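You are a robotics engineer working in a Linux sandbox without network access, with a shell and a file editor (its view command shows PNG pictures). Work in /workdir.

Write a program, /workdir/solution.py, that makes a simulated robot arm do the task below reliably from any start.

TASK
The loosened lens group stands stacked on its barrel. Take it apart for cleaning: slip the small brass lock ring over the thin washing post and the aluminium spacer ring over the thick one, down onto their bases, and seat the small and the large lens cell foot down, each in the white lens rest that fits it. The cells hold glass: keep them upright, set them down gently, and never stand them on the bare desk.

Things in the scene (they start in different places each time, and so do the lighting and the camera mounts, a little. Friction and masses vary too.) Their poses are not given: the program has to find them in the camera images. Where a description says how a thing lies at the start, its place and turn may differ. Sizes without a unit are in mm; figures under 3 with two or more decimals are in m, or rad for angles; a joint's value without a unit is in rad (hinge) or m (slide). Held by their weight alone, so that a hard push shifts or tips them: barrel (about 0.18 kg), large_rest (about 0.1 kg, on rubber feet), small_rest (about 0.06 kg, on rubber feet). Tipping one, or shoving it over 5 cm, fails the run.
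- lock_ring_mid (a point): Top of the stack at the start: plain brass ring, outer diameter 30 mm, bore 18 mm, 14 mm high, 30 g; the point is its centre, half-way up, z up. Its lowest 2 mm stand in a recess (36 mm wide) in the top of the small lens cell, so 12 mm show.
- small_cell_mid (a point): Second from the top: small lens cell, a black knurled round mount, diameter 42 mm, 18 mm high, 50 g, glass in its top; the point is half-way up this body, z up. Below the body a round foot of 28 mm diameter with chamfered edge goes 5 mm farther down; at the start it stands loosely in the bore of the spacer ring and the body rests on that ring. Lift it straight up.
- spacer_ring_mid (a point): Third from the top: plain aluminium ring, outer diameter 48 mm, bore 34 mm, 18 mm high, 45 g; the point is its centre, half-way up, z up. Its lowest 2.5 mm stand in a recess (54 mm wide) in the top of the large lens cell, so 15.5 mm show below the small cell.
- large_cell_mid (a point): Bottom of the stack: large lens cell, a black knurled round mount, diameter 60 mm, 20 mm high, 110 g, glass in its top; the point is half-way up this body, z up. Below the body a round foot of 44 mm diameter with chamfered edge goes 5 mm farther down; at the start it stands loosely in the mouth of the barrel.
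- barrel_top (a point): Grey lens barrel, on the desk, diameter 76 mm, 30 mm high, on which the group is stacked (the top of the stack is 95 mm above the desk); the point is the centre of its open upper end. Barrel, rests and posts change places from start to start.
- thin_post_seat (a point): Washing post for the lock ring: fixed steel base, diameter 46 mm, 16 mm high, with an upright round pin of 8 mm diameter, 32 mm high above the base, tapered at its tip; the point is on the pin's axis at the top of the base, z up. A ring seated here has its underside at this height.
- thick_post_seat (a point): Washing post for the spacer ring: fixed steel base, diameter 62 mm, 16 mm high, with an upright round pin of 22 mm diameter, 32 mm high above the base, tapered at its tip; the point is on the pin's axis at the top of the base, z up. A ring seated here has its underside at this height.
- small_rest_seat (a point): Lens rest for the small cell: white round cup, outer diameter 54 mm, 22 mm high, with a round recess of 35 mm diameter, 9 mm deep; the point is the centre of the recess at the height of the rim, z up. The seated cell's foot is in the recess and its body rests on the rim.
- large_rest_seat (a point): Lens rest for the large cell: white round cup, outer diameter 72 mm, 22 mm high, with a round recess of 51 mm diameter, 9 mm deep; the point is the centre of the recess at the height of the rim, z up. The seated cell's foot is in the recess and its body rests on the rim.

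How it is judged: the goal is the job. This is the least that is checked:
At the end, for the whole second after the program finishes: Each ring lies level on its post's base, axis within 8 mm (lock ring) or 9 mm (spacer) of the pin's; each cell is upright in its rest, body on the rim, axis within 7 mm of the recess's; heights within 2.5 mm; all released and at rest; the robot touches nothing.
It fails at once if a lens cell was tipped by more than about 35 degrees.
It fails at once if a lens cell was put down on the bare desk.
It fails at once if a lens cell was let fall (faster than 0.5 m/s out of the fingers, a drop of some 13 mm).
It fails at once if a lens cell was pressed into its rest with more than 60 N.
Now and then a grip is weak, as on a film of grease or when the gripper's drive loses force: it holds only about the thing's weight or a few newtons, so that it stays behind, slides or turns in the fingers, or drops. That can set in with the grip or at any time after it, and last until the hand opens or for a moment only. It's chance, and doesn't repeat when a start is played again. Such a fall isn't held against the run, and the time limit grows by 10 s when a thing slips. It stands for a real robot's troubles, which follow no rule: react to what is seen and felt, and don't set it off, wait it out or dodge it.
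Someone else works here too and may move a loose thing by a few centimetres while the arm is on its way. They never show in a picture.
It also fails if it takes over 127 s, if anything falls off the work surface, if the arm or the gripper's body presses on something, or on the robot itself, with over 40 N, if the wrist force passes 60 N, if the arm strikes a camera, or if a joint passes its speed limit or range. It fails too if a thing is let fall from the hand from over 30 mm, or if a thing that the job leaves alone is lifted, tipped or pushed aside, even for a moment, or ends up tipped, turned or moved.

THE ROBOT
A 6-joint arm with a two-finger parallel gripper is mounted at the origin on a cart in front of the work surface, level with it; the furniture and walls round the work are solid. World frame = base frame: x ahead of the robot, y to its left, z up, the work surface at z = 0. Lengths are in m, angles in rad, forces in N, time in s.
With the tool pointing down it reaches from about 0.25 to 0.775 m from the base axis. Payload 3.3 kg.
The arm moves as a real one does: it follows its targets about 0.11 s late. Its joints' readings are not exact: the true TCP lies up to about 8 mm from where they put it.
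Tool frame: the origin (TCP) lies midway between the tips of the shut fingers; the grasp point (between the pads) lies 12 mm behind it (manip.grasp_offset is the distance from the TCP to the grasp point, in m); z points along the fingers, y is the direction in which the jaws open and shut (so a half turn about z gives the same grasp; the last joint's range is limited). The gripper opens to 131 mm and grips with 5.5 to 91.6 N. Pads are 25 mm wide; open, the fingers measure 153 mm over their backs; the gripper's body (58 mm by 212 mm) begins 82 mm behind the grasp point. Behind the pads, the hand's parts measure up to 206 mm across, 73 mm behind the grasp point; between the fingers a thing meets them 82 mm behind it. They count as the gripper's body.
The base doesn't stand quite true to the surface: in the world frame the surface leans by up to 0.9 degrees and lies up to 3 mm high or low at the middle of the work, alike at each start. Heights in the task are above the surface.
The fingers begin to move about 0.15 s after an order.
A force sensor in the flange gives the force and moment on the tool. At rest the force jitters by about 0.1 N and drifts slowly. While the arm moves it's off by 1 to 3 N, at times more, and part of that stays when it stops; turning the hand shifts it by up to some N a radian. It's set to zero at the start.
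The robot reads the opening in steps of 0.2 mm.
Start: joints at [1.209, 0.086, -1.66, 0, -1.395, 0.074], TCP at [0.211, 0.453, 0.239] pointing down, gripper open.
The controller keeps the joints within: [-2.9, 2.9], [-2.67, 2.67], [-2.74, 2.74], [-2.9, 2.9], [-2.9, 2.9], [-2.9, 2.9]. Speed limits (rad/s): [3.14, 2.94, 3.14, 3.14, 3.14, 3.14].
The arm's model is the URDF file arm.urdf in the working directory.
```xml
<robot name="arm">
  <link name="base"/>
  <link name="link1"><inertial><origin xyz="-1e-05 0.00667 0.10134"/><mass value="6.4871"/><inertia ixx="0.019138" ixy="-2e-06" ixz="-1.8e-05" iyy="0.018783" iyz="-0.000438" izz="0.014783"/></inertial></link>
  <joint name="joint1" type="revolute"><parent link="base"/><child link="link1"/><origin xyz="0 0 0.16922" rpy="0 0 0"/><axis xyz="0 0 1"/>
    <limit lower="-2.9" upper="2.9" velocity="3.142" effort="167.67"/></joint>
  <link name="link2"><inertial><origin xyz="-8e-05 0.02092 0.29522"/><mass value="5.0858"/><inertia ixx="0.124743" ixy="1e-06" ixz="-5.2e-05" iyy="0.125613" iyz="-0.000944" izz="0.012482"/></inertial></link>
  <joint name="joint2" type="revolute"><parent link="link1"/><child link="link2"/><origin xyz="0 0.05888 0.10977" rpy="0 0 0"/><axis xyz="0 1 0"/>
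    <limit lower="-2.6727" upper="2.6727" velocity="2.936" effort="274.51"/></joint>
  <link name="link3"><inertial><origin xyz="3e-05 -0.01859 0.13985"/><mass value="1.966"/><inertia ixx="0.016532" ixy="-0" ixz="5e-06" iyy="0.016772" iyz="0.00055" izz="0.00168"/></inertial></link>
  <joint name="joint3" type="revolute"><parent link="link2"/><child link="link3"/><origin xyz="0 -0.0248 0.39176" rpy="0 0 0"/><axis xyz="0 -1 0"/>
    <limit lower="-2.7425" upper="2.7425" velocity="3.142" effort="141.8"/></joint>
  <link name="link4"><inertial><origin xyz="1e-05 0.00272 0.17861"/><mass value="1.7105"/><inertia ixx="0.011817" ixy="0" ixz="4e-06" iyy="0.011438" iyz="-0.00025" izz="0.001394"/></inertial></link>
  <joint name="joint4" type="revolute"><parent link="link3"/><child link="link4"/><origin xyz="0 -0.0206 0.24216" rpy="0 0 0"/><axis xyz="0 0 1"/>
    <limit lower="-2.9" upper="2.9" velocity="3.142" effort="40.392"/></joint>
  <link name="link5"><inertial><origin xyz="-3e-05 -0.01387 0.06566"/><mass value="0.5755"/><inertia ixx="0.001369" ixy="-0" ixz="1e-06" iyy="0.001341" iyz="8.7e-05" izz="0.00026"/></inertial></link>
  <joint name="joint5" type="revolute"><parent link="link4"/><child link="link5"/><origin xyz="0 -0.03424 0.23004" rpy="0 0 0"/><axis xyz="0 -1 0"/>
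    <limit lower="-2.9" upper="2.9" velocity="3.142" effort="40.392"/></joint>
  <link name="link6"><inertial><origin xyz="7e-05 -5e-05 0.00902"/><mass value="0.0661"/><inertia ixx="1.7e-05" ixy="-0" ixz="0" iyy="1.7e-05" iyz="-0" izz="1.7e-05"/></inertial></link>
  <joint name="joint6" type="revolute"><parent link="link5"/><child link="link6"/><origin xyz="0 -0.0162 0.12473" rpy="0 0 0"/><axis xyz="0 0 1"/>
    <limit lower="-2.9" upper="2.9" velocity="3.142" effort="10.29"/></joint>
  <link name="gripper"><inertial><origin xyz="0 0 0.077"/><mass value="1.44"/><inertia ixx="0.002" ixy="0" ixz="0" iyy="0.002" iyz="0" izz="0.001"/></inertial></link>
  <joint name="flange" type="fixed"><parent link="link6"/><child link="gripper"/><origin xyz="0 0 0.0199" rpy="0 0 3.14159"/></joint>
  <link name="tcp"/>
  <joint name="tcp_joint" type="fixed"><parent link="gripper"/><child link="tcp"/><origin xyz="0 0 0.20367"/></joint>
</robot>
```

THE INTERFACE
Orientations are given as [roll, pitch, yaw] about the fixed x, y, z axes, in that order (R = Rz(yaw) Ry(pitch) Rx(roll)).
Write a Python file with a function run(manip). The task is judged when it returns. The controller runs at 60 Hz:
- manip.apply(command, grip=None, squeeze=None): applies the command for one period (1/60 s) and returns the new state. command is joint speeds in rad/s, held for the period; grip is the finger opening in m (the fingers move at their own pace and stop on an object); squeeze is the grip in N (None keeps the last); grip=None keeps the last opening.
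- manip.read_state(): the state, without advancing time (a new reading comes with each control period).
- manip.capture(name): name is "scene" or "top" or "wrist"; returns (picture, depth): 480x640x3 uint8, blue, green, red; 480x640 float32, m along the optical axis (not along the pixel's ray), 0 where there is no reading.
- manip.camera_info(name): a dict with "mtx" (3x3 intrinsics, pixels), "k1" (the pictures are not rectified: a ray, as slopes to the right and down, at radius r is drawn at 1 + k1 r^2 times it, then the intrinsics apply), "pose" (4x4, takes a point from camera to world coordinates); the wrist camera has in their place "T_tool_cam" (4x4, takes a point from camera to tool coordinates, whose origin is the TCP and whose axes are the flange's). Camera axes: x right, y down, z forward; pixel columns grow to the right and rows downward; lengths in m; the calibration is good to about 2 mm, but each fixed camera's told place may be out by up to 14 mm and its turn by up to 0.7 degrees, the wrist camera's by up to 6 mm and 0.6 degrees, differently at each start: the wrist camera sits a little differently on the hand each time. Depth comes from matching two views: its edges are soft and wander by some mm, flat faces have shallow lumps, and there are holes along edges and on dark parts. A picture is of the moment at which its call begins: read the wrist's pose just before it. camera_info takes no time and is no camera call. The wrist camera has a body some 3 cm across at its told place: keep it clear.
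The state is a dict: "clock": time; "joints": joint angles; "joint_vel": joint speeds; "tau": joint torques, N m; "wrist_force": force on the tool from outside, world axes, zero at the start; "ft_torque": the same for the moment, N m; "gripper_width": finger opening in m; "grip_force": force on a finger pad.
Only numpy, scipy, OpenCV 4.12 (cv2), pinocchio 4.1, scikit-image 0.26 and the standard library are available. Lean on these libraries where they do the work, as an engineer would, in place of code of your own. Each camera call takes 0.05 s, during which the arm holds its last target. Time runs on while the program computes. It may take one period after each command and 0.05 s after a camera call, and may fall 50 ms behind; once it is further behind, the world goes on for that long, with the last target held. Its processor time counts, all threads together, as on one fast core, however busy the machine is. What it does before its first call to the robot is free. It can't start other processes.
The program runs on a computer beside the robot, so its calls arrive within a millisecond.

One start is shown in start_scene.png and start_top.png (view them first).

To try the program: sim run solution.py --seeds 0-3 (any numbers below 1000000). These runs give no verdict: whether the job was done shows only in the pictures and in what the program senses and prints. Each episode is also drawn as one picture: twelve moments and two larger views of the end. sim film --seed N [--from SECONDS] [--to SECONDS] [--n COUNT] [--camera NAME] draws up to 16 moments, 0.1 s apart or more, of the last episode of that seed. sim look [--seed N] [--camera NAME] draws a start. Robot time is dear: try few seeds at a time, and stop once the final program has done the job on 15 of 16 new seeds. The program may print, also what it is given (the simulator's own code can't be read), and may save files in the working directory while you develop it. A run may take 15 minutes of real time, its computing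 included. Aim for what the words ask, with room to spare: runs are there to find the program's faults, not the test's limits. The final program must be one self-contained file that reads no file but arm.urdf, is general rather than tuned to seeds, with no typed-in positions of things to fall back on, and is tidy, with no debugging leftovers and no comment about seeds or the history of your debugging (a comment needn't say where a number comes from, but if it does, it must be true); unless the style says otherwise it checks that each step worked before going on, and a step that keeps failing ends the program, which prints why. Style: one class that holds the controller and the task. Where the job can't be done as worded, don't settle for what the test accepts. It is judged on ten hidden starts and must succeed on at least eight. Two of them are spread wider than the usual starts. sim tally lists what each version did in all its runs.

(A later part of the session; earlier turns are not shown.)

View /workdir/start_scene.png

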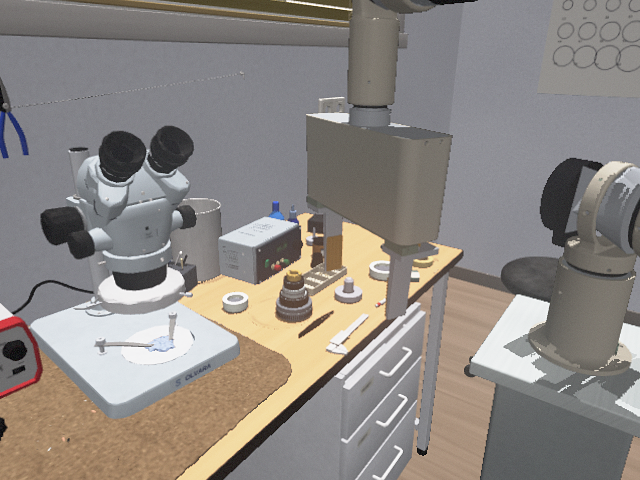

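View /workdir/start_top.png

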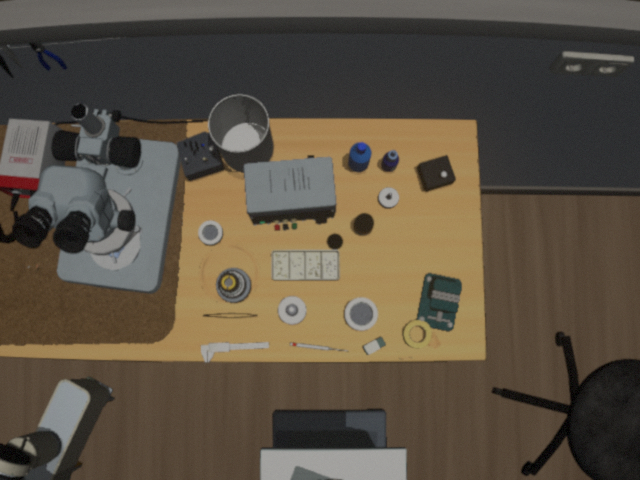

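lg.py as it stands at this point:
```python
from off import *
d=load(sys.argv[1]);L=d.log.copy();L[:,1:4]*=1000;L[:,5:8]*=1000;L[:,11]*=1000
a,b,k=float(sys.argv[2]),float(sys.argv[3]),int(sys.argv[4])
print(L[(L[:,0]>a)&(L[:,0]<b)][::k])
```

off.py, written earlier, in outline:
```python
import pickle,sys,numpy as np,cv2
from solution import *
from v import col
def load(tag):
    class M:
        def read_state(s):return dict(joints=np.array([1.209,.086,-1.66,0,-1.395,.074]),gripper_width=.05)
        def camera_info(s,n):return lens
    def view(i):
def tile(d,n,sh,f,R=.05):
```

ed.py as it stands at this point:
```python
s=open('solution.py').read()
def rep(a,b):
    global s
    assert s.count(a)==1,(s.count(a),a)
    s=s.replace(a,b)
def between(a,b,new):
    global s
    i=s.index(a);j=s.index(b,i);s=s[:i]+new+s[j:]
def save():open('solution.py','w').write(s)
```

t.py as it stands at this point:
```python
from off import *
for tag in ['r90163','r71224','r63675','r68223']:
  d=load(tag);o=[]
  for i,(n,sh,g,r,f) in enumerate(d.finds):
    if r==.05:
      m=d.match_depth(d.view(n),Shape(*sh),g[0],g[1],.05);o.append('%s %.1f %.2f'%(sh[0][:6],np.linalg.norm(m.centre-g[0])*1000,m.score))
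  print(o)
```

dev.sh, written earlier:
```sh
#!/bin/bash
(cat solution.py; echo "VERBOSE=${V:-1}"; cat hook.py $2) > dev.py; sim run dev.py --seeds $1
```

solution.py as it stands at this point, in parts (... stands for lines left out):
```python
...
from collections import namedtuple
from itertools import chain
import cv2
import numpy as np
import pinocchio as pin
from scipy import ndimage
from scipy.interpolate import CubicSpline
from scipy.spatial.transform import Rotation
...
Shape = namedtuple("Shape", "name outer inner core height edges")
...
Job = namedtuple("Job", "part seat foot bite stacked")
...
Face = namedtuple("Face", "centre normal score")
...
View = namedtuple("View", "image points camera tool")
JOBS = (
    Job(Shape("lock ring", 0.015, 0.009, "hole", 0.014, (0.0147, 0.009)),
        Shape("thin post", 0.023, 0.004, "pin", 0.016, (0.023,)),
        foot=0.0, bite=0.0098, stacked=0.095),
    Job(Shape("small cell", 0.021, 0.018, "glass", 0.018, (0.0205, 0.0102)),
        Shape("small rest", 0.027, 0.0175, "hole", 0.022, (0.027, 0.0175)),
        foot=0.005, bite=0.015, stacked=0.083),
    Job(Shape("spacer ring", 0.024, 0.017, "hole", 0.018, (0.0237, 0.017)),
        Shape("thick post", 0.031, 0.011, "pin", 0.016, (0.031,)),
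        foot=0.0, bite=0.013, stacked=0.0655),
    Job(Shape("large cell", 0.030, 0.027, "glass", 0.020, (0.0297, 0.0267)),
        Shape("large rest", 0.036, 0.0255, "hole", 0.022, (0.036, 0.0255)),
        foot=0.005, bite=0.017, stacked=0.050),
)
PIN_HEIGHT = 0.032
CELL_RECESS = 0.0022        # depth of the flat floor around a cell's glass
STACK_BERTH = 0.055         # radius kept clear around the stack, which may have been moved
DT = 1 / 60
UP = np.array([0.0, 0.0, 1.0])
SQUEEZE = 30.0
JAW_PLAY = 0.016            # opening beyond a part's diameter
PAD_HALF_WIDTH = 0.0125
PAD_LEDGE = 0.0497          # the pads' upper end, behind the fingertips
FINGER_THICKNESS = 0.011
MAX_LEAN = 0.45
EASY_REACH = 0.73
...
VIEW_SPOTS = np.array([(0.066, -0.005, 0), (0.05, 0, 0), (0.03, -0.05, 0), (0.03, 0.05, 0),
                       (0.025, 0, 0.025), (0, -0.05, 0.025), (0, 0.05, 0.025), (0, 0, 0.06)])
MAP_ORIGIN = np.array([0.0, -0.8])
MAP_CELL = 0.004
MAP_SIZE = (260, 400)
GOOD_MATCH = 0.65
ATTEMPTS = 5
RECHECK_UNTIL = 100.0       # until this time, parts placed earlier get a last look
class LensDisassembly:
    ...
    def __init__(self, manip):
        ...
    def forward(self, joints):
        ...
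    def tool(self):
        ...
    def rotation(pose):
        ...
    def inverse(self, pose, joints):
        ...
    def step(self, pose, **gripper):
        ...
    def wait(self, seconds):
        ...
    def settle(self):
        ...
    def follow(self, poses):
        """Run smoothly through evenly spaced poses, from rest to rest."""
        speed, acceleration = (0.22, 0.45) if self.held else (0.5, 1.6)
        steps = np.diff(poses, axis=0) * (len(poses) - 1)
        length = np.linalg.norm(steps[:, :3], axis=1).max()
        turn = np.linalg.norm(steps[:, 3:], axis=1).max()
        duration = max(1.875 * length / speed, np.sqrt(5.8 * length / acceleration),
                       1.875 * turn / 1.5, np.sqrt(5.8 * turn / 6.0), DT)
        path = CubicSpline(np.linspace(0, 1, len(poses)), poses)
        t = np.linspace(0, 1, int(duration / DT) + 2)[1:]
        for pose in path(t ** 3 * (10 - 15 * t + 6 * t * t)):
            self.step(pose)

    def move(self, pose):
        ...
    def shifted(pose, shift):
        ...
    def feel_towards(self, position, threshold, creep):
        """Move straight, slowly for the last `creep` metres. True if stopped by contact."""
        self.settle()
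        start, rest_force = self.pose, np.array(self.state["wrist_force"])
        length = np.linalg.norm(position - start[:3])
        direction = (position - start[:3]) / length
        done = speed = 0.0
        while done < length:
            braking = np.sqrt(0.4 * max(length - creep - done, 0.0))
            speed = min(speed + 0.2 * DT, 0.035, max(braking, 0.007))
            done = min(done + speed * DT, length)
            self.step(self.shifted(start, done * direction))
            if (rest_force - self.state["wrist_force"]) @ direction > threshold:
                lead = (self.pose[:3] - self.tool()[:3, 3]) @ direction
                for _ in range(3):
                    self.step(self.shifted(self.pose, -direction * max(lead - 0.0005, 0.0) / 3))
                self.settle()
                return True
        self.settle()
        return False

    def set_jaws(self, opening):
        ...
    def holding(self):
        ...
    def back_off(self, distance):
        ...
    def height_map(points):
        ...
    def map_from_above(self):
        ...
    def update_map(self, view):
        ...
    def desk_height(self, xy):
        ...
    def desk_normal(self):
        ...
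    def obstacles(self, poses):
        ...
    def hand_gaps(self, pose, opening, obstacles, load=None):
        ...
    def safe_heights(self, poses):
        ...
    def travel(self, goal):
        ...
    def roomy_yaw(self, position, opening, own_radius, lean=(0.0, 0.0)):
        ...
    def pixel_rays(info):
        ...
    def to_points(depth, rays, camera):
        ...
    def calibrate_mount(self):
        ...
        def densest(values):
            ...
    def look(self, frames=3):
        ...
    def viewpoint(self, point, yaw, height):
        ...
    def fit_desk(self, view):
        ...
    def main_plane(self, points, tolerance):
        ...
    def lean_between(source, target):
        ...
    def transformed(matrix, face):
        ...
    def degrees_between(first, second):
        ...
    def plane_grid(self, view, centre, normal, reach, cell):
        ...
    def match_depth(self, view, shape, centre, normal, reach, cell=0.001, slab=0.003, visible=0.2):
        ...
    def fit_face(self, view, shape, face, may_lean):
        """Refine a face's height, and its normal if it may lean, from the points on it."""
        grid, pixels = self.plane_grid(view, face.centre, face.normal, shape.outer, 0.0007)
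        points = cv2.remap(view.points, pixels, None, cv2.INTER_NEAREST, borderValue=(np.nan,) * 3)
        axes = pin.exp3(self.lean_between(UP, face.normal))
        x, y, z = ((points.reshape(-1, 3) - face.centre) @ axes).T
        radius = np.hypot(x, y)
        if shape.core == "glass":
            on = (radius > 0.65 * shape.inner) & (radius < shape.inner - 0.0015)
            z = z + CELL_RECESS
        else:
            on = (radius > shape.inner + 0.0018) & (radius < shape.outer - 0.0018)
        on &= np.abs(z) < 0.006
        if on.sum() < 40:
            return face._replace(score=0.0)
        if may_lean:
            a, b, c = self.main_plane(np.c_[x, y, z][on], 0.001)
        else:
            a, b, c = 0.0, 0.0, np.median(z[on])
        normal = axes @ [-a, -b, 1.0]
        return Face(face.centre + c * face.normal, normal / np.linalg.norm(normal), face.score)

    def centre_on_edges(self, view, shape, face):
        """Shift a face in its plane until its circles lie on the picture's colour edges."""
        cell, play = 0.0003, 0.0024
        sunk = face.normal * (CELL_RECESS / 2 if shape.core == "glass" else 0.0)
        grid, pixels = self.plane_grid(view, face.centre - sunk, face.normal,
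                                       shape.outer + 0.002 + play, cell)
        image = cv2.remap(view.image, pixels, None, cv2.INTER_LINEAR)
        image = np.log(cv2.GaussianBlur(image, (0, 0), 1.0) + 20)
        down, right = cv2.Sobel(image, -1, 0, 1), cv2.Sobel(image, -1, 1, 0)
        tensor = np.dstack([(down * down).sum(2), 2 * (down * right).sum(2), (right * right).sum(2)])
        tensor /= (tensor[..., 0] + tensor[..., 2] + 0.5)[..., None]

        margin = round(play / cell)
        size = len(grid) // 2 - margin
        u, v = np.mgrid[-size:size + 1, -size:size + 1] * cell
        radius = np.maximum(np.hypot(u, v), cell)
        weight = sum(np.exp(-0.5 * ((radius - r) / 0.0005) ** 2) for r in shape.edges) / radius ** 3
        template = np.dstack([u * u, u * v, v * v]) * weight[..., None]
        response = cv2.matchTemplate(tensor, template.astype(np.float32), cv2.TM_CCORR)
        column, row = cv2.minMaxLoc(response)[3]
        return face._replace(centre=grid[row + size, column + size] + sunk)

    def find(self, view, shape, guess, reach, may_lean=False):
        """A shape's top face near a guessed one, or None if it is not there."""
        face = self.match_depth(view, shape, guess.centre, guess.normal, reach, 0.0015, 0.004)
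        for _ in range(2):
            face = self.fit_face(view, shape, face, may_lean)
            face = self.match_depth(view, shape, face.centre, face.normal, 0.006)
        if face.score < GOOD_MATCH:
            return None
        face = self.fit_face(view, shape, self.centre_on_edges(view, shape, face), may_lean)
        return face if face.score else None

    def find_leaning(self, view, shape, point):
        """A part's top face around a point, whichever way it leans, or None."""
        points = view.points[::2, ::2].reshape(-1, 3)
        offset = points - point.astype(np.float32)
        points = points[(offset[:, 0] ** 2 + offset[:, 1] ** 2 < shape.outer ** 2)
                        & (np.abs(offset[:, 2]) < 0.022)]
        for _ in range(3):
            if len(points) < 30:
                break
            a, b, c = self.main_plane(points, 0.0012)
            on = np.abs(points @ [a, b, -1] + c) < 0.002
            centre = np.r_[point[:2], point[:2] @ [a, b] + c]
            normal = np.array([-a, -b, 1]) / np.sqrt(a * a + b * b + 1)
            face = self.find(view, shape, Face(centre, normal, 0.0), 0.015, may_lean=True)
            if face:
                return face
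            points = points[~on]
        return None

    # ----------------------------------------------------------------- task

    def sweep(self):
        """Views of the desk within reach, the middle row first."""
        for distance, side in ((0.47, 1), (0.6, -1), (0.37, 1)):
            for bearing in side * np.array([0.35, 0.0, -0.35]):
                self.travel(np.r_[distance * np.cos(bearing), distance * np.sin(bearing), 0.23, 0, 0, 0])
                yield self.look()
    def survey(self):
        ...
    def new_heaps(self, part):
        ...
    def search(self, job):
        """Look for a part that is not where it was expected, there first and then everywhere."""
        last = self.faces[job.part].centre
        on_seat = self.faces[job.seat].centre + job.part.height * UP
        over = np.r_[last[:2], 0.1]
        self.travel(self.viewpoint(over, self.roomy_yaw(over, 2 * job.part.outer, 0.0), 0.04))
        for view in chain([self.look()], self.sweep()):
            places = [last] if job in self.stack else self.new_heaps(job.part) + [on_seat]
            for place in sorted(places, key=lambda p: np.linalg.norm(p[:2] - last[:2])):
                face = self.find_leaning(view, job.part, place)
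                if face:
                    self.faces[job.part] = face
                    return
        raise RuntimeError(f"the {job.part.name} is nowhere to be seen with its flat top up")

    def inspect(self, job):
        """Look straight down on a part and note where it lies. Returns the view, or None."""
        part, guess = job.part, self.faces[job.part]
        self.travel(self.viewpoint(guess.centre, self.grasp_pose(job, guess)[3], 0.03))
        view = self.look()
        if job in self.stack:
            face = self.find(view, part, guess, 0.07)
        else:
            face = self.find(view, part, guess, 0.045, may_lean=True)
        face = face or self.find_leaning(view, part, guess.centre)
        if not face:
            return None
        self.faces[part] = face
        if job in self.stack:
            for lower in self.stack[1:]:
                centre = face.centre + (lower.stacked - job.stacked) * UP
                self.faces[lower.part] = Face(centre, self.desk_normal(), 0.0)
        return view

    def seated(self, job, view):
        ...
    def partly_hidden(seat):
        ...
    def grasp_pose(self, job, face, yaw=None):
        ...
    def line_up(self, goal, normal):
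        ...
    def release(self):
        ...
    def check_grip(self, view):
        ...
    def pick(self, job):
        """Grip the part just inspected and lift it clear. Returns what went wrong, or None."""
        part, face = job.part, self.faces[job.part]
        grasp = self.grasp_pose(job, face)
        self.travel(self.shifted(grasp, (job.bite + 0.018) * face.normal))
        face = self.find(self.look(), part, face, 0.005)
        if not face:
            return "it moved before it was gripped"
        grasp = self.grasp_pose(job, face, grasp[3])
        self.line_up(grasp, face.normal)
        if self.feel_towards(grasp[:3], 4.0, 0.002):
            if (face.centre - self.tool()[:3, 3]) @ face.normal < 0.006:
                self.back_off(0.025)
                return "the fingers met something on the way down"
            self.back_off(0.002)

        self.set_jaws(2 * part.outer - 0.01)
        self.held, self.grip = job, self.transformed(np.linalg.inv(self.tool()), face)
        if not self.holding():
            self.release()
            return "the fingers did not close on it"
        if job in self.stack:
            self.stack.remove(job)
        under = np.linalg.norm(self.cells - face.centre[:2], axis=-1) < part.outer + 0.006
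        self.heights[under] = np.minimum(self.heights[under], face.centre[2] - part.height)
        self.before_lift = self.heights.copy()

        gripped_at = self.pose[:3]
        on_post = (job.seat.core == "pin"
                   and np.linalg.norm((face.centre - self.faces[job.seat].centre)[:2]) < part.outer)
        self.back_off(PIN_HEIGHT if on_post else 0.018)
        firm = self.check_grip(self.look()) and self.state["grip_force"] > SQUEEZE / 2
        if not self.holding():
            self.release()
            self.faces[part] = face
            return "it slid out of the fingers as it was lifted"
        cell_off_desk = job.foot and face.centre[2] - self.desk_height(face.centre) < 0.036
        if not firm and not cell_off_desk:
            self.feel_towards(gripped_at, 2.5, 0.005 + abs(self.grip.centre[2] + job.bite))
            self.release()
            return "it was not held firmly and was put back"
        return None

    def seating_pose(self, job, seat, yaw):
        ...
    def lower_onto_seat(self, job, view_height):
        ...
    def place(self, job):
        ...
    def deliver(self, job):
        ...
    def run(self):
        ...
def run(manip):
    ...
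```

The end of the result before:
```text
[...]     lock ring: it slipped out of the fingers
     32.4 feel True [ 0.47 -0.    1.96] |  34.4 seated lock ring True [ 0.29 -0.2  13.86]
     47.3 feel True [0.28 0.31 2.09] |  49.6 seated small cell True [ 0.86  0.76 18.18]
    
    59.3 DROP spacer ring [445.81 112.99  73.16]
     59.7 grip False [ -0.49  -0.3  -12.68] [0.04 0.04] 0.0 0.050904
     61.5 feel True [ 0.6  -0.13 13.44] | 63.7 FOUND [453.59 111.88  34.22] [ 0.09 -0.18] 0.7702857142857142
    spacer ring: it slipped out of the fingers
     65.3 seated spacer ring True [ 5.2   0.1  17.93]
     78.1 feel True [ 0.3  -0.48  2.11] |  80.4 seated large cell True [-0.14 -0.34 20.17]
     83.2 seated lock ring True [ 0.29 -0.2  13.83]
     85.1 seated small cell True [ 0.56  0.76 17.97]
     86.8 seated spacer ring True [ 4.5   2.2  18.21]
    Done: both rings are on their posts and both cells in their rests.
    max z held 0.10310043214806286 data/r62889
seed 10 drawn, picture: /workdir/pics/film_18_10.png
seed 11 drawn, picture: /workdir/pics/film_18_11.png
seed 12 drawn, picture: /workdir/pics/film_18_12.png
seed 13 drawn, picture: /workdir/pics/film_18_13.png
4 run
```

```bash
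cd /workdir; python3 lg.py r73131 80.8 82.7 5; python3 lg.py r62889 60.7 61.8 4
python3 -c "
from off import *
ims=[]
for tag,a,b in (('r76744',17,30),('r75647',6,14)):
  d=load(tag)
  for n,sh,g,r,f in d.finds:
    if a<=n<=b and f: print(n,sh[0],f and (f[0]*1000,np.degrees(f[1][:2]),round(f[2],2)))
  for n in range(a,a+(12 if a>10 else 4)):
    im=cv2.resize(d.view(n).image[70:330,180:460].astype(np.uint8),None,fx=1.6,fy=1.6);cv2.putText(im,str(n),(5,25),0,1,(255,255,255));ims.append(im)
cv2.imwrite('m.png',np.vstack([np.hstack(ims[i:i+4]) for i in range(0,16,4)]))
"; sim film --seed 11 --from 15.6 --to 19 --n 12 --camera wrist
```

View /workdir/m.png

```text
[[ 80.81 544.32 -86.59  57.84   0.37 543.   -87.77  57.94  -0.59   0.98  -0.59  59.47  30.  ]
 [ 80.89 544.48 -86.51  57.84   0.37 544.65 -86.84  57.95  -0.25   1.42  -0.64  59.47  30.  ]
 [ 80.97 544.48 -86.51  57.84   0.37 544.79 -86.65  58.05  -0.22   1.09  -0.68  59.47  30.  ]
 [ 81.21 544.71 -86.76  57.83   0.37 544.62 -86.6   58.05  -0.58   0.74   0.15  62.66   0.  ]
 [ 81.29 545.3  -87.42  57.82   0.37 544.91 -86.62  58.34  -0.91   1.25   0.21  63.     0.  ]
 [ 81.38 545.3  -87.42  57.82   0.37 545.87 -86.72  58.89  -0.4    1.15   0.13  62.16   0.  ]
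 [ 81.46 545.3  -87.42  57.82   0.37 546.19 -86.75  58.88  -0.25   1.21   0.01  52.75   0.  ]
 [ 81.54 545.3  -87.41  57.27   0.37 546.07 -86.74  58.65  -0.32   1.3   -0.02  50.4    0.  ]
 [ 81.62 545.3  -87.37  55.32   0.37 545.92 -86.73  58.27  -0.35   1.34   0.09  50.06   0.  ]
 [ 81.71 545.29 -87.32  52.43   0.37 545.46 -86.68  57.13  -0.38   1.06   0.33  50.06   0.  ]
 [ 81.79 545.29 -87.27  49.52   0.37 546.32 -86.65  55.1   -0.41   1.05   0.35  50.06   0.  ]
 [ 81.88 545.29 -87.21  46.6    0.37 547.47 -86.78  52.37  -0.54   1.08   0.87  50.06   0.  ]
 [ 81.96 545.29 -87.16  43.69   0.37 546.92 -86.74  48.8   -0.62   1.27   0.45  50.06   0.  ]
 [ 82.04 545.28 -87.11  40.77   0.37 546.21 -86.69  45.24  -0.11   1.31   0.49  50.06   0.  ]
 [ 82.12 545.28 -87.06  37.85   0.37 545.93 -86.69  42.04  -0.55   0.6    0.51  50.06   0.  ]
 [ 82.21 545.28 -87.1   40.48   0.37 546.07 -86.79  40.59  -6.19   1.52  40.56  50.06  20.11]
 [ 82.29 545.28 -87.1   40.48   0.37 546.07 -86.78  40.59  -6.29   1.39  40.09  50.06  19.68]
 [ 82.38 545.28 -87.1   40.48   0.37 546.07 -86.78  40.59  -6.52   0.99  40.11  50.06  19.68]
 [ 82.46 545.28 -87.1   40.48   0.37 546.07 -86.79  40.59  -6.35   1.44  40.05  50.06  19.68]
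 [ 82.54 545.28 -87.1   40.48   0.37 546.03 -86.3   40.32   0.08   0.15  16.42  57.79   8.27]
 [ 82.62 545.28 -87.1   40.48   0.37 545.85 -86.25  40.17  -0.12   0.62   0.42  71.9    0.  ]]
[[ 60.71 447.85 109.96  53.17  -0.98 448.31 110.    57.29   3.98   1.54   0.79  37.97   0.  ]
 [ 60.77 447.87 109.98  50.84  -0.98 448.29 110.09  54.9    4.86   1.24   0.64  37.97   0.  ]
 [ 60.84 447.88 110.    48.51  -0.98 448.31 110.1   52.53   4.49   1.38   0.66  37.97   0.  ]
 [ 60.91 447.9  110.02  46.18  -0.98 448.31 110.09  50.16   4.62   1.21   0.49  37.97   0.  ]
 [ 60.98 447.92 110.04  43.84  -0.98 448.32 110.08  47.79   4.52   1.38   0.4   37.97   0.  ]
 [ 61.04 447.93 110.06  41.51  -0.98 448.32 110.08  45.43   4.43   1.43   0.15  37.97   0.  ]
 [ 61.11 447.95 110.08  39.18  -0.98 448.34 110.08  43.08   4.35   1.44   0.41  37.97   0.  ]
 [ 61.17 447.97 110.1   36.84  -0.98 448.36 110.08  40.74   4.57   1.76   0.6   37.97   0.  ]
 [ 61.24 447.98 110.13  34.51  -0.98 448.38 110.08  38.4    4.43   1.51   0.28  37.97   0.  ]
 [ 61.31 448.   110.15  32.18  -0.98 448.41 110.08  36.06   4.23   1.4    0.92  37.97   0.  ]
 [ 61.38 448.01 110.15  31.55  -0.98 448.54 110.09  34.    -2.84   0.98  33.47  37.97  16.64]
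 [ 61.44 447.99 110.13  33.81  -0.98 448.6  110.11  33.79  -7.7    0.79  52.42  37.97  26.14]
 [ 61.51 447.99 110.13  33.81  -0.98 448.62 110.11  33.81  -7.99   0.1   50.72  37.97  25.42]
 [ 61.58 447.99 110.13  33.81  -0.98 448.68 110.12  33.85  -4.57   0.1   45.24  37.97  22.61]
 [ 61.64 447.99 110.13  33.81  -0.98 448.68 110.12  33.85  -4.53  -0.01  45.61  37.97  22.64]
 [ 61.71 447.99 110.13  33.81  -0.98 448.66 110.07  33.79  -1.99  -3.82  36.23  40.49  17.68]
 [ 61.77 447.99 110.13  33.81  -0.98 447.9  109.87  33.59  -7.47  -4.46  16.75  52.25   7.19]]
17 small cell (array([486.5 , -50.55,  19.89]), array([-0.05, -0.18]), 0.87)
18 small cell (array([486.  , -53.66,  20.57]), array([-0.05, -0.18]), 0.85)
19 small cell (array([486.71, -55.44,  39.8 ]), array([  1.42, -12.04]), 0.87)
20 small rest (array([ 575.85, -156.8 ,   21.19]), array([-0.08, -1.06]), 0.87)
20 small cell (array([ 512.71, -143.94,   88.8 ]), array([11.68, -3.47]), 0.73)
21 small rest (array([ 575.55, -158.31,   21.72]), array([-0.08, -1.06]), 0.91)
21 small cell (array([ 576.42, -157.35,   76.48]), array([-0.13, -1.85]), 0.87)
22 small cell (array([ 575.85, -159.96,   47.01]), array([ 1.53, -2.28]), 0.8)
23 small rest (array([ 575.25, -157.21,   21.72]), array([-0.08, -1.06]), 0.87)
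23 small cell (array([ 556.67, -206.72,   87.62]), array([ 2.72, 11.55]), 0.76)
24 small rest (array([ 576.15, -157.81,   21.66]), array([-0.08, -1.06]), 0.97)
24 small cell (array([ 573.83, -159.22,   75.87]), array([-5.35, -1.49]), 0.77)
25 small cell (array([ 578.02, -157.68,   48.11]), array([ 3.44, -0.22]), 0.76)
26 small rest (array([ 575.25, -156.41,   21.3 ]), array([-0.08, -1.06]), 0.86)
26 small cell (array([ 510.09, -173.45,  121.78]), array([ 0.91, 11.96]), 0.76)
27 small rest (array([ 576.35, -157.61,   21.59]), array([-0.08, -1.06]), 0.96)
27 small cell (array([ 575.3 , -157.47,   76.44]), array([ 2.07, -0.11]), 0.76)
28 small cell (array([ 576.11, -158.67,   48.05]), array([ 1.51, -0.34]), 0.8)
29 small rest (array([ 575.55, -156.11,   21.27]), array([-0.08, -1.06]), 0.87)
29 small cell (array([ 510.11, -172.8 ,  138.07]), array([-1.71, 11.42]), 0.82)
30 small rest (array([ 576.25, -157.81,   21.56]), array([-0.08, -1.06]), 0.94)
30 small cell (array([ 575.03, -157.13,   76.37]), array([ 4.07, -0.36]), 0.77)
6 thin post (array([425.96, 264.13,  17.57]), array([ 0.08, -0.26]), 0.94)
10 lock ring (array([399.14, 198.82,  17.53]), array([ 30.24, -48.63]), 0.69)
picture: /workdir/pics/part_1_11.png
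```

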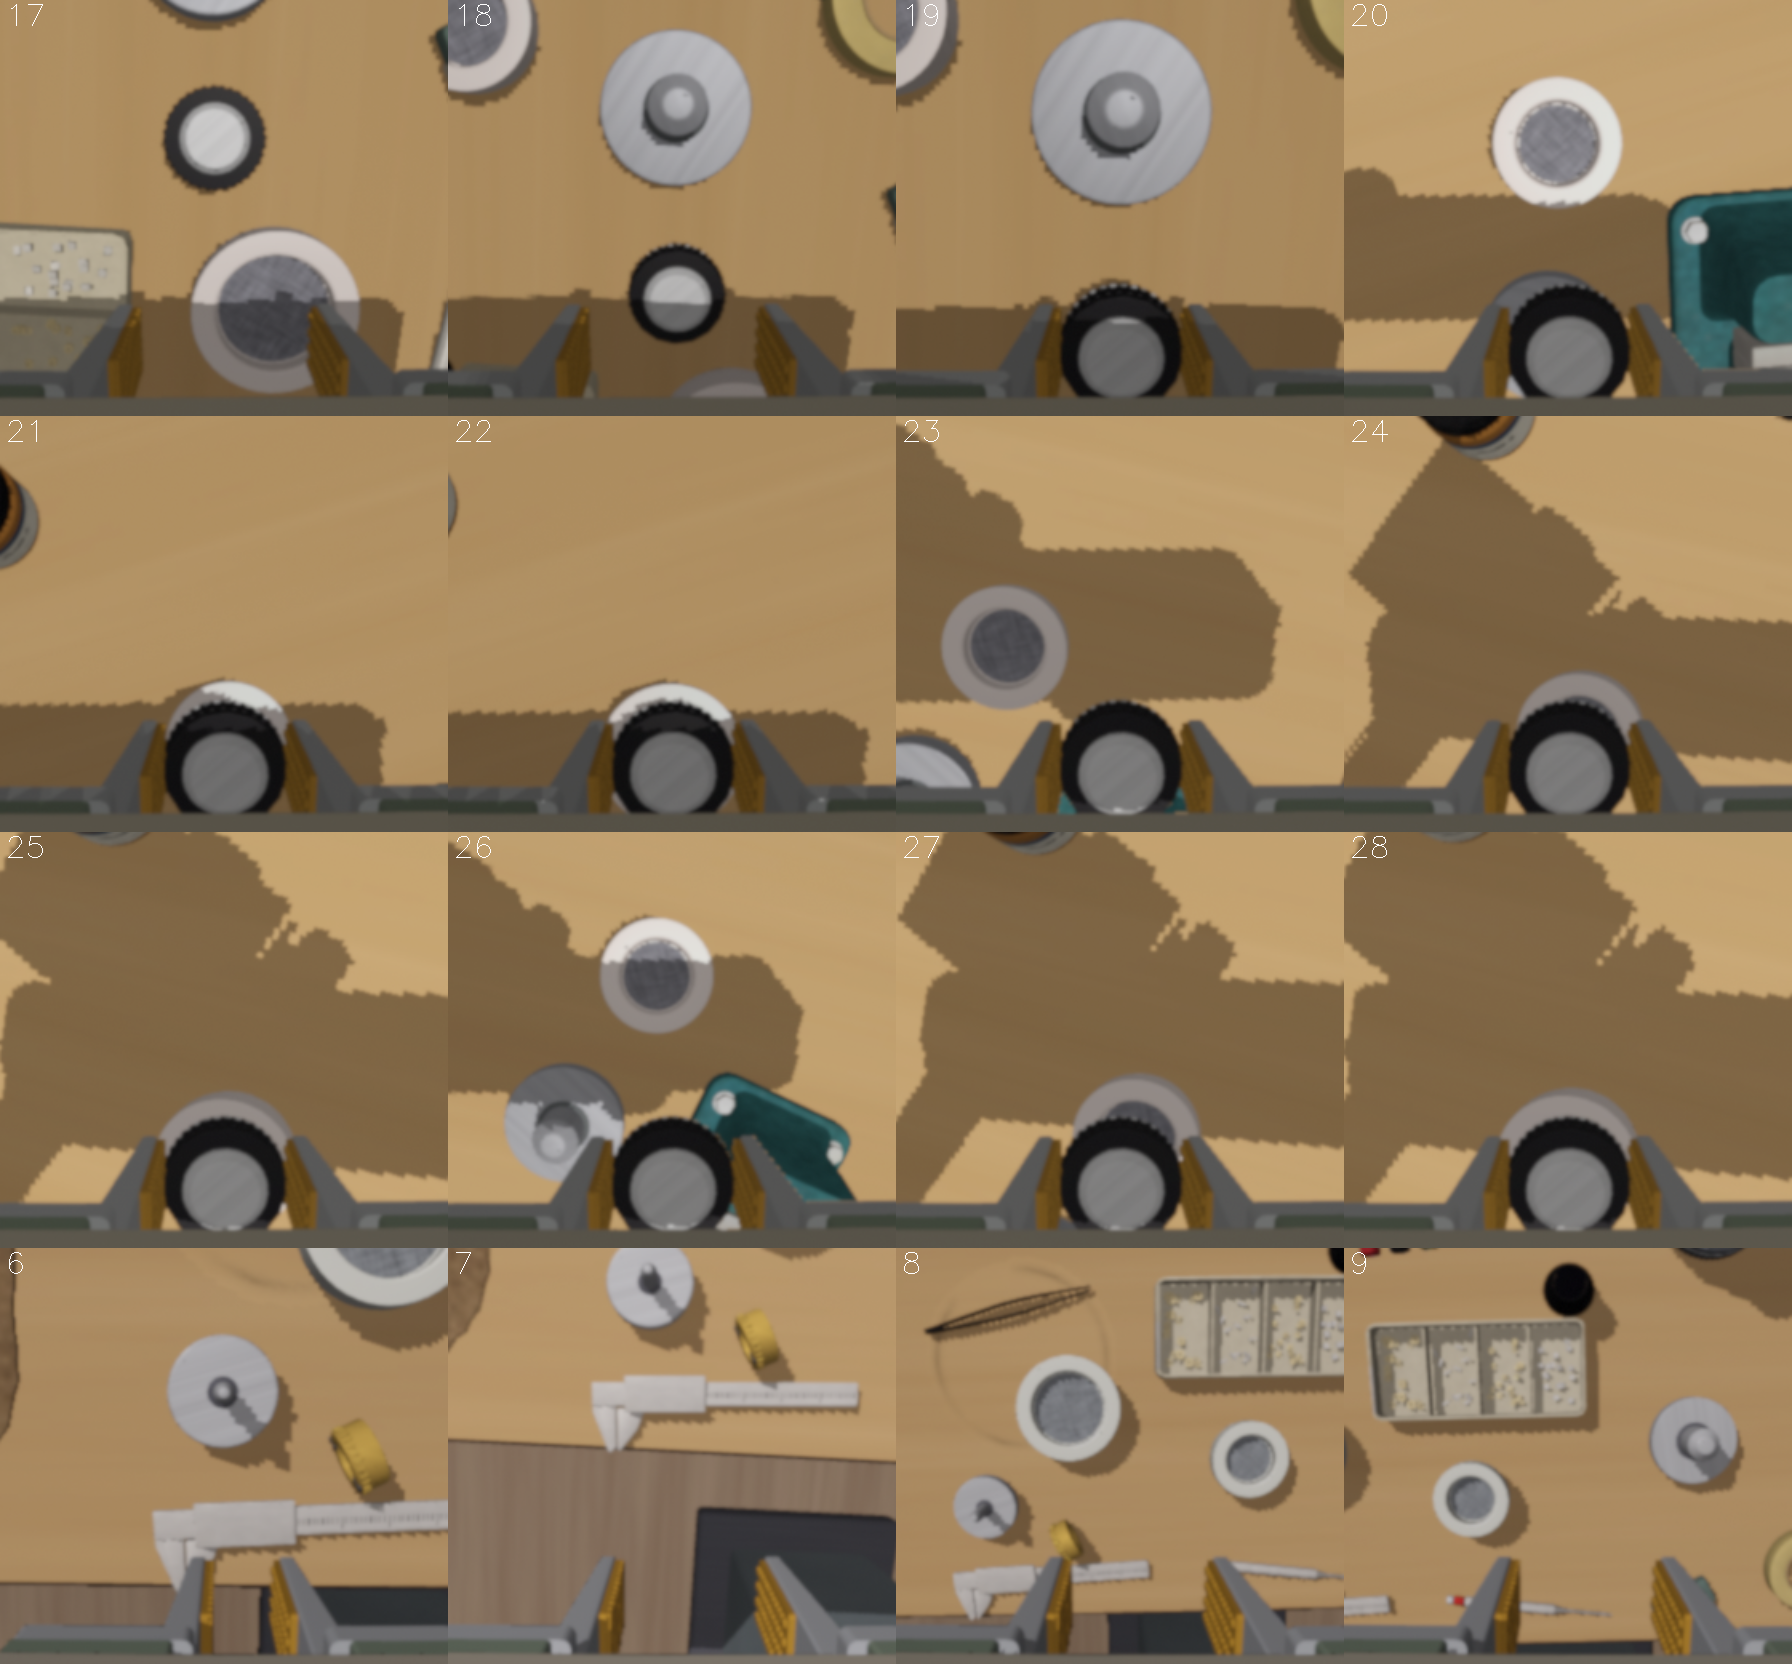

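```bash
cd /workdir; cat > e4.py <<'E'
from ed import *
rep('''slowly for the last `creep` metres. True if stopped by contact."""''','''slowly for the last `creep` metres. True if stopped by contact.

        The move also ends if a gripped part leaves the fingers."""''')
rep("        while done < length:\n","        while done < length and (self.holding() or not self.held):\n")
rep("0.2 * DT, 0.035,","0.2 * DT, 0.025,")
rep("@ face.normal < 0.006:","@ face.normal < 0.0045:")
rep("self.back_off(0.002)","self.back_off(0.0015)")
rep("""            if face:
                return face
            points""","""            if face and self.degrees_between(face.normal, UP) < 40:
                return face
            points""")
rep("around a point, whichever way it leans, or None.","around a point, level or leaning, or None.")
rep('''                    self.faces[job.part] = face
                    return
''','''                    self.faces[job.part] = face
                    return
                rolling = None if job.foot else self.find_on_edge(view, job.part, place)
                if rolling:
                    self.lay_flat(job, rolling[0])
                    return
''')
rep("is nowhere to be seen with its flat top up","is nowhere to be seen in a pose that can be gripped")
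rep('''    # ----------------------------------------------------------------- task
''','''    def find_on_edge(self, view, ring, point):
        """Centre and axis of a ring that stands on its edge near a point, or None."""
        points = view.points.reshape(-1, 3)
        points = points[(np.hypot(*(points[:, :2] - point[:2]).T) < ring.outer + 0.008)
                        & (points[:, 2] < point[2] + 2 * ring.outer)]
        if len(points) < 100:
            return None
        top = np.percentile(points[:, 2], 98)
        crown = points[points[:, 2] > top - 0.5 * ring.outer, :2]
        if len(crown) < 30 or abs(top - self.desk_height(point) - 2 * ring.outer) > 0.006:
            return None
        variances, axes = np.linalg.eigh(np.cov(crown.T))
        if not np.allclose(np.sqrt(12 * variances), [ring.height, 1.7 * ring.outer], atol=0.005):
            return None
        return np.r_[crown.mean(axis=0), top - ring.outer], np.r_[axes[:, 0], 0.0]

    @staticmethod
    def foot_is_up(view, cell, face):
        offset = view.points[::2, ::2].reshape(-1, 3) - face.centre
        distance, height = np.linalg.norm(offset, axis=1), offset @ face.normal
        middle = np.median(height[distance < 0.5 * cell.outer])
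        rim = np.median(height[(distance > cell.outer - 0.0055) & (distance < cell.outer - 0.002)])
        return middle - rim > 0.0033

    # ----------------------------------------------------------------- task
''')
rep('''    def inspect(self, job):''','''    def lay_flat(self, job, point):
        """Grip a ring that stands on its edge, turn it past its tipping point and let go."""
        ring = job.part
        self.travel(self.viewpoint(point, self.pose[3], 0.06))
        rolling = self.find_on_edge(self.look(), ring, point)
        if not rolling:
            return
        centre, axis = rolling

        def clutter(side):
            beside = centre[:2] + 1.8 * ring.outer * side[:2]
            return self.heights[np.linalg.norm(self.cells - beside, axis=-1) < ring.outer].max()

        axis = min(axis, -axis, key=clutter)
        bearing = np.arctan2(centre[1], centre[0])
        yaw = bearing + (np.arctan2(axis[1], axis[0]) - bearing + np.pi / 2) % np.pi - np.pi / 2
        lean = 0.35 * np.cross(UP, axis)[:2]
        grasp, tipped = np.r_[centre - 0.005 * UP, yaw, -lean], np.r_[centre - 0.001 * UP, yaw, lean]
        obstacles = self.obstacles(centre[None])
        obstacles = obstacles[np.linalg.norm(obstacles[:, :2] - centre[:2], axis=1) > ring.outer + 0.007]
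        for pose in (grasp, tipped):
            if np.any(np.maximum(*self.hand_gaps(pose, 2 * ring.outer + JAW_PLAY, obstacles)) < 0):
                raise RuntimeError(f"the {ring.name} stands on its edge where the hand has no room")
        self.travel(self.shifted(grasp, -0.055 * self.rotation(grasp)[:, 2]))
        if not self.feel_towards(grasp[:3], 4.0, 0.002):
            self.set_jaws(2 * ring.outer - 0.01)
            self.move(self.shifted(self.pose, 0.004 * UP))
            self.move(tipped)
            self.settle()
            self.set_jaws(2 * ring.outer + JAW_PLAY)
        self.back_off(0.055)
        lying = centre + ring.outer * axis + (ring.height - ring.outer) * UP
        self.faces[ring] = Face(lying, self.desk_normal(), 0.0)

    def inspect(self, job):''')
rep('''            return None
        self.faces[part] = face
''','''            return None
        if job.foot and self.foot_is_up(view, part, face):
            raise RuntimeError(f"the {part.name} lies upside down and cannot be turned over")
        self.faces[part] = face
''')
rep('''        turn = np.linalg.norm(steps[:, 3:], axis=1).max()
''','''        turn = np.linalg.norm(steps[:, 3:] * [1, 2.5, 2.5], axis=1).max()   # leaning swings the arm
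''')
save()
E
python3 e4.py; cat > t.py <<'E'
from off import *
d=load('r75647')
for n in range(6,12):print(n,d.find_on_edge(d.view(n),JOBS[0].part,np.array([.395,.205,.025])))
import os
for tag in sorted(os.listdir('data')):
  if tag[0]!='r' or tag in('r81205','r68611'):continue
  d=load(tag);o=''
  for n,sh,g,r,f in d.finds:
    if f and 'cell' in sh[0] and r>.04:o+=str(int(d.foot_is_up(d.view(n),Shape(*sh),Face(*f))))
  print(tag,o)
E
python3 t.py; V=0 ./dev.sh 11-11 drop.py;  V=0 ./dev.sh 13-15 drop.py
```

```text
6 (array([0.4 , 0.21, 0.02], dtype=float32), array([ 0.43, -0.9 ,  0.  ]))
7 (array([0.4 , 0.21, 0.02], dtype=float32), array([ 0.41, -0.91,  0.  ]))
8 (array([0.4 , 0.2 , 0.02], dtype=float32), array([ 0.26, -0.96,  0.  ]))
9 (array([0.4 , 0.2 , 0.01], dtype=float32), array([ 0.5 , -0.86,  0.  ]))
10 (array([0.4 , 0.2 , 0.01], dtype=float32), array([ 0.48, -0.88,  0.  ]))
11 (array([0.4 , 0.2 , 0.02], dtype=float32), array([ 0.44, -0.9 ,  0.  ]))
r62889 00000
r63675 000000
r68223 000000000
r71224 000000
r73131 000000
r75647 
r76744 01
r78946 00000
r81852 000000
r84669 00000
r90163 000000
seed 11: ran (21.54 s, 0.57 s of it while the program computed)
  peaks (forces smoothed over 0.04 s; joint_speed as a share of its limit): {'wrist_N': 2.32, 'joint_speed': 0.34}
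  printed:
    cal [ 4.15 -1.3  -4.15] None
    
    15.4 DROP lock ring [380.87 229.24  66.7 ]
    Stopped the lock ring stands on its edge where the hand has no room
    max z held 0.10263239817134458 data/r75647
seed 11 drawn, picture: /workdir/pics/film_19_11.png
1 run
seed 13: ran (26.39 s, 0.56 s of it while the program computed)
  peaks (forces smoothed over 0.04 s; joint_speed as a share of its limit): {'wrist_N': 2.31, 'joint_speed': 0.46}; upsets: ['small_rest was moved 32 mm at 1.3 s']
  printed:
    cal [-0.35 -2.75  1.1 ] None
    
    15.6 DROP lock ring [490.48 316.04  67.89]
     15.8 grip False [-0.11 -0.03 -9.57] [ 0.05 -0.  ] 0.0 0.032256
    Stopped the lock ring stands on its edge where the hand has no room
    max z held 0.10301962314513426 data/r62889
seed 14: ran (102.42 s, 0.7 s of it while the program computed)
  peaks (forces smoothed over 0.04 s; joint_speed as a share of its limit): {'wrist_N': 10.94, 'joint_speed': 0.57}
  printed:
    cal [ 2.1  -0.8  -0.85] None
     19.0 feel True [ 0.61 -0.42  1.84] |  21.1 seated lock ring True [ 0.08 -0.13 13.82]
    
    30.3 DROP small cell [574.77 -17.15  68.26]
    34.2 FOUND [585.15 -52.12  22.73] [-0.78 -0.82] 0.8928571428571429
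    small cell: it slipped out of the fingers
     48.3 feel True [ 0.32 -0.25  2.14] |  50.4 seated small cell True [ 0.55 -0.64 18.34]
     65.7 feel True [ 0.43 -0.15  1.92] |  67.5 seated spacer ring True [ 0.06 -0.44 17.9 ]
    
    75.2 DROP large cell [521.3  262.94  66.95]
    79.8 FOUND [519.41 264.37  54.54] [9.79 4.92] 0.9446366782006921
    large cell: it slipped out of the fingers
     94.5 feel True [ 0.45 -0.3   2.05] |  96.6 seated large cell True [ 1.29  0.09 20.01]
     98.6 seated lock ring True [-0.62 -0.13 13.88]
    100.9 seated small cell True [ 0.86 -0.94 18.2 ]
    Done: both rings are on their posts and both cells in their rests.
    max z held 0.10810661056251727 data/r69709
seed 15: ran (88.38 s, 0.64 s of it while the program computed)
  peaks (forces smoothed over 0.04 s; joint_speed as a share of its limit): {'wrist_N': 26.59, 'joint_speed': 0.49}
  printed:
    cal [-0.6   5.95  2.1 ] None
    
    15.5 DROP lock ring [505.21 224.44  72.09]
    18.5 FOUND [502.43 230.56  31.36] [0.62 0.06] 0.7398190045248869
    lock ring: it slipped out of the fingers
     20.1 seated lock ring True [-0.8   4.3  13.86]
     33.9 feel True [ 0.45 -0.17  2.16] |  35.8 seated small cell True [ 0.75  0.34 18.43]
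    
    43.4 DROP spacer ring [572.99  65.13  64.02]
    46.7 FOUND [547.62  44.47  28.22] [ 0.43 22.43] 0.8682432432432432
    spacer ring: it slipped out of the fingers
     53.9 feel True [0.28 0.87 1.98] |  55.3 grip False [ 1.03 -0.88 -8.27] [ 0.4  -6.69] 29.87273188121612 0.047208
     56.8 feel True [0.44 2.35 5.52] | spacer ring: it was not held firmly and was put back
     63.7 feel True [0.33 0.92 2.02] |  65.1 grip False [ 1.04 -0.95 -7.81] [ 0.45 -7.88] 29.813627581764877 0.046535999999999994
     66.7 feel True [0.46 2.25 5.56] | spacer ring: it was not held firmly and was put back
     73.6 feel True [0.33 0.92 2.01] |  75.0 grip False [ 0.95 -1.03 -7.83] [ 0.3  -7.99] 29.810261058366745 0.046535999999999994
     76.5 feel True [0.44 2.24 5.72] | spacer ring: it was not held firmly and was put back
     83.8 feel True [0.35 0.9  1.96] | spacer ring: the fingers did not close on it
    Stopped the spacer ring is not on the thick post after 5 tries
    max z held 0.11098617717884311 data/r87529
seed 13 drawn, picture: /workdir/pics/film_22_13.png
seed 14 drawn, picture: /workdir/pics/film_22_14.png
seed 15 drawn, picture: /workdir/pics/film_22_15.png
3 run
```

```bash
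cd /workdir; python3 -c "
from off import *
ims=[]
for tag,ns in (('r75647',(7,8)),('r62889',(7,8,9,10)),('r87529',(20,21,22,23,24,25))):
  d=load(tag)
  for n,sh,g,r,f in d.finds:
    if n in ns and f: print(n,sh[0],f and (f[0]*1000,np.degrees(f[1][:2]),round(f[2],2)))
  print('last',d.finds[-1][0])
  for n in ns:
    im=cv2.resize(d.view(n).image[20:330,140:500].astype(np.uint8),None,fx=1.3,fy=1.3);cv2.putText(im,str(n),(5,25),0,1,(255,255,255));ims.append(im)
cv2.imwrite('m.png',np.vstack([np.hstack(ims[i:i+4]) for i in range(0,12,4)]))
"
```

View /workdir/m.png

```text
last 7
last 8
20 spacer ring (array([547.62,  44.47,  28.22]), array([ 0.43, 22.43]), 0.87)
21 spacer ring (array([546.42,  44.85,  28.1 ]), array([-0.23, 23.49]), 0.87)
22 spacer ring (array([546.32,  43.91,  27.95]), array([-0.23, 23.49]), 0.82)
23 spacer ring (array([547.32,  50.92,  42.19]), array([-0.31, 29.46]), 0.87)
24 spacer ring (array([547.45,  44.74,  28.01]), array([-0.14, 23.31]), 0.86)
25 spacer ring (array([547.15,  44.17,  27.96]), array([-0.14, 23.31]), 0.82)
last 32
```

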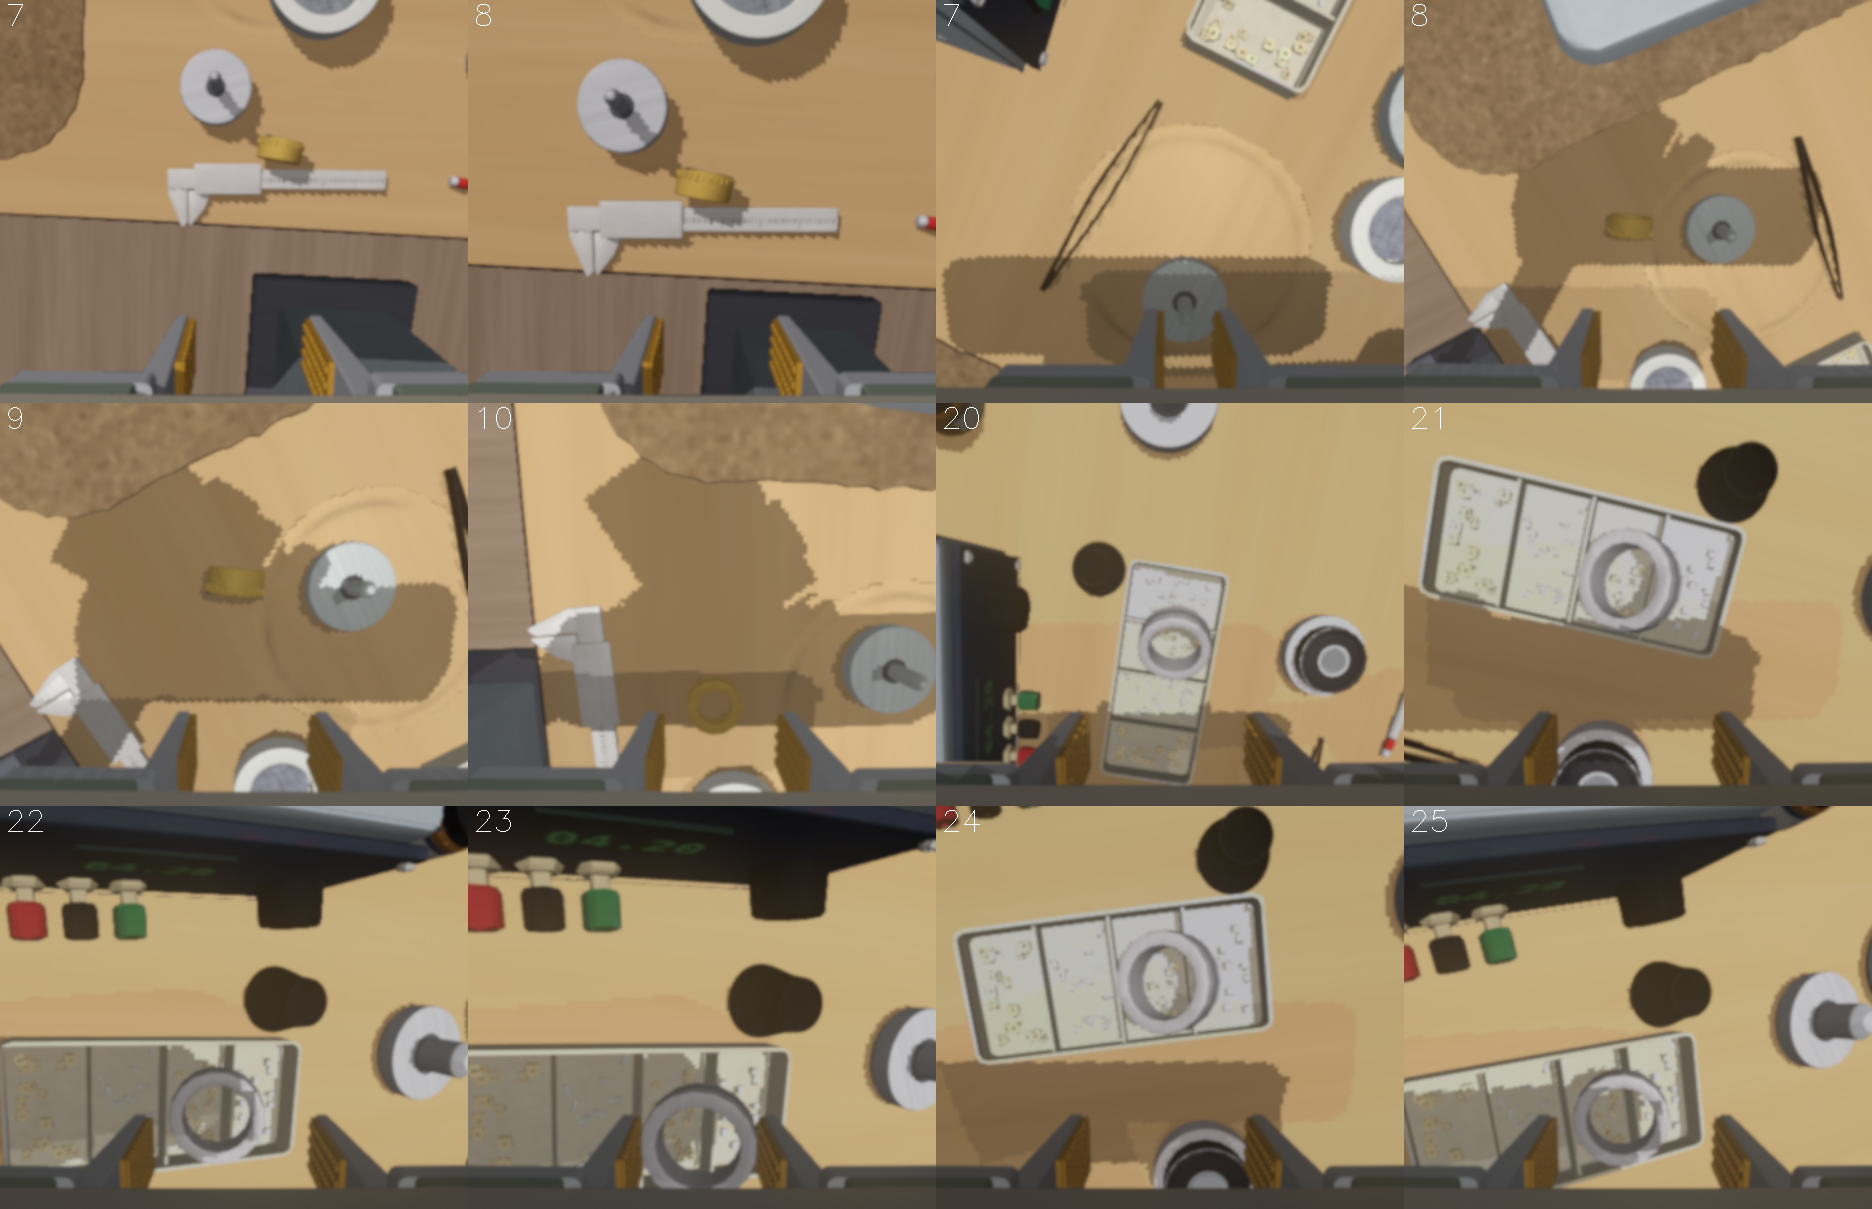

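```bash
cd /workdir; cat > t.py <<'E'
from off import *
ring=JOBS[0].part
for tag,n in (('r75647',8),('r62889',9)):
  d=load(tag);v=d.view(n);p=v.tool@[.066,-.005,.06,1]
  c,axis=d.find_on_edge(v,ring,p[:3]);print(c*1000,axis,d.desk_height(c))
  yaw=np.arctan2(axis[1],axis[0]);lean=.35*np.cross(UP,axis)[:2]
  o=d.obstacles(c[None]);o=o[np.linalg.norm(o[:,:2]-c[:2],axis=1)>.022]
  for s in (1,-1):
    g=np.maximum(*d.hand_gaps(np.r_[c-.005*UP,yaw,s*lean],.046,o));print(g.min(1)*1000,o[g.argmin(1)].ravel()*1000)
E
python3 t.py
```

```text
[389.03 219.05  15.35] [-1.    0.06  0.  ] 6.541714099302142e-05
[ -0.83  58.24 140.41 264.24] [378.   242.    10.43 422.   262.    48.8  422.   262.    48.8  422.   262.    48.8 ]
[ -0.5   35.9  118.07 230.55] [406.   250.    16.42 426.   262.    49.07 426.   262.    49.07 526.   194.    23.16]
[470.34 289.77  16.94] [-0.52 -0.86  0.  ] 0.0016408467725185514
[  1.26  47.02 100.9  145.85] [502.   274.    17.17 458.   198.    23.09 426.   154.    25.01 598.   374.   263.42]
[ -9.92 -26.42  48.69 -65.51] [554.   410.   404.8  554.   410.   404.8  554.   410.   404.8  550.   414.   402.94]
```

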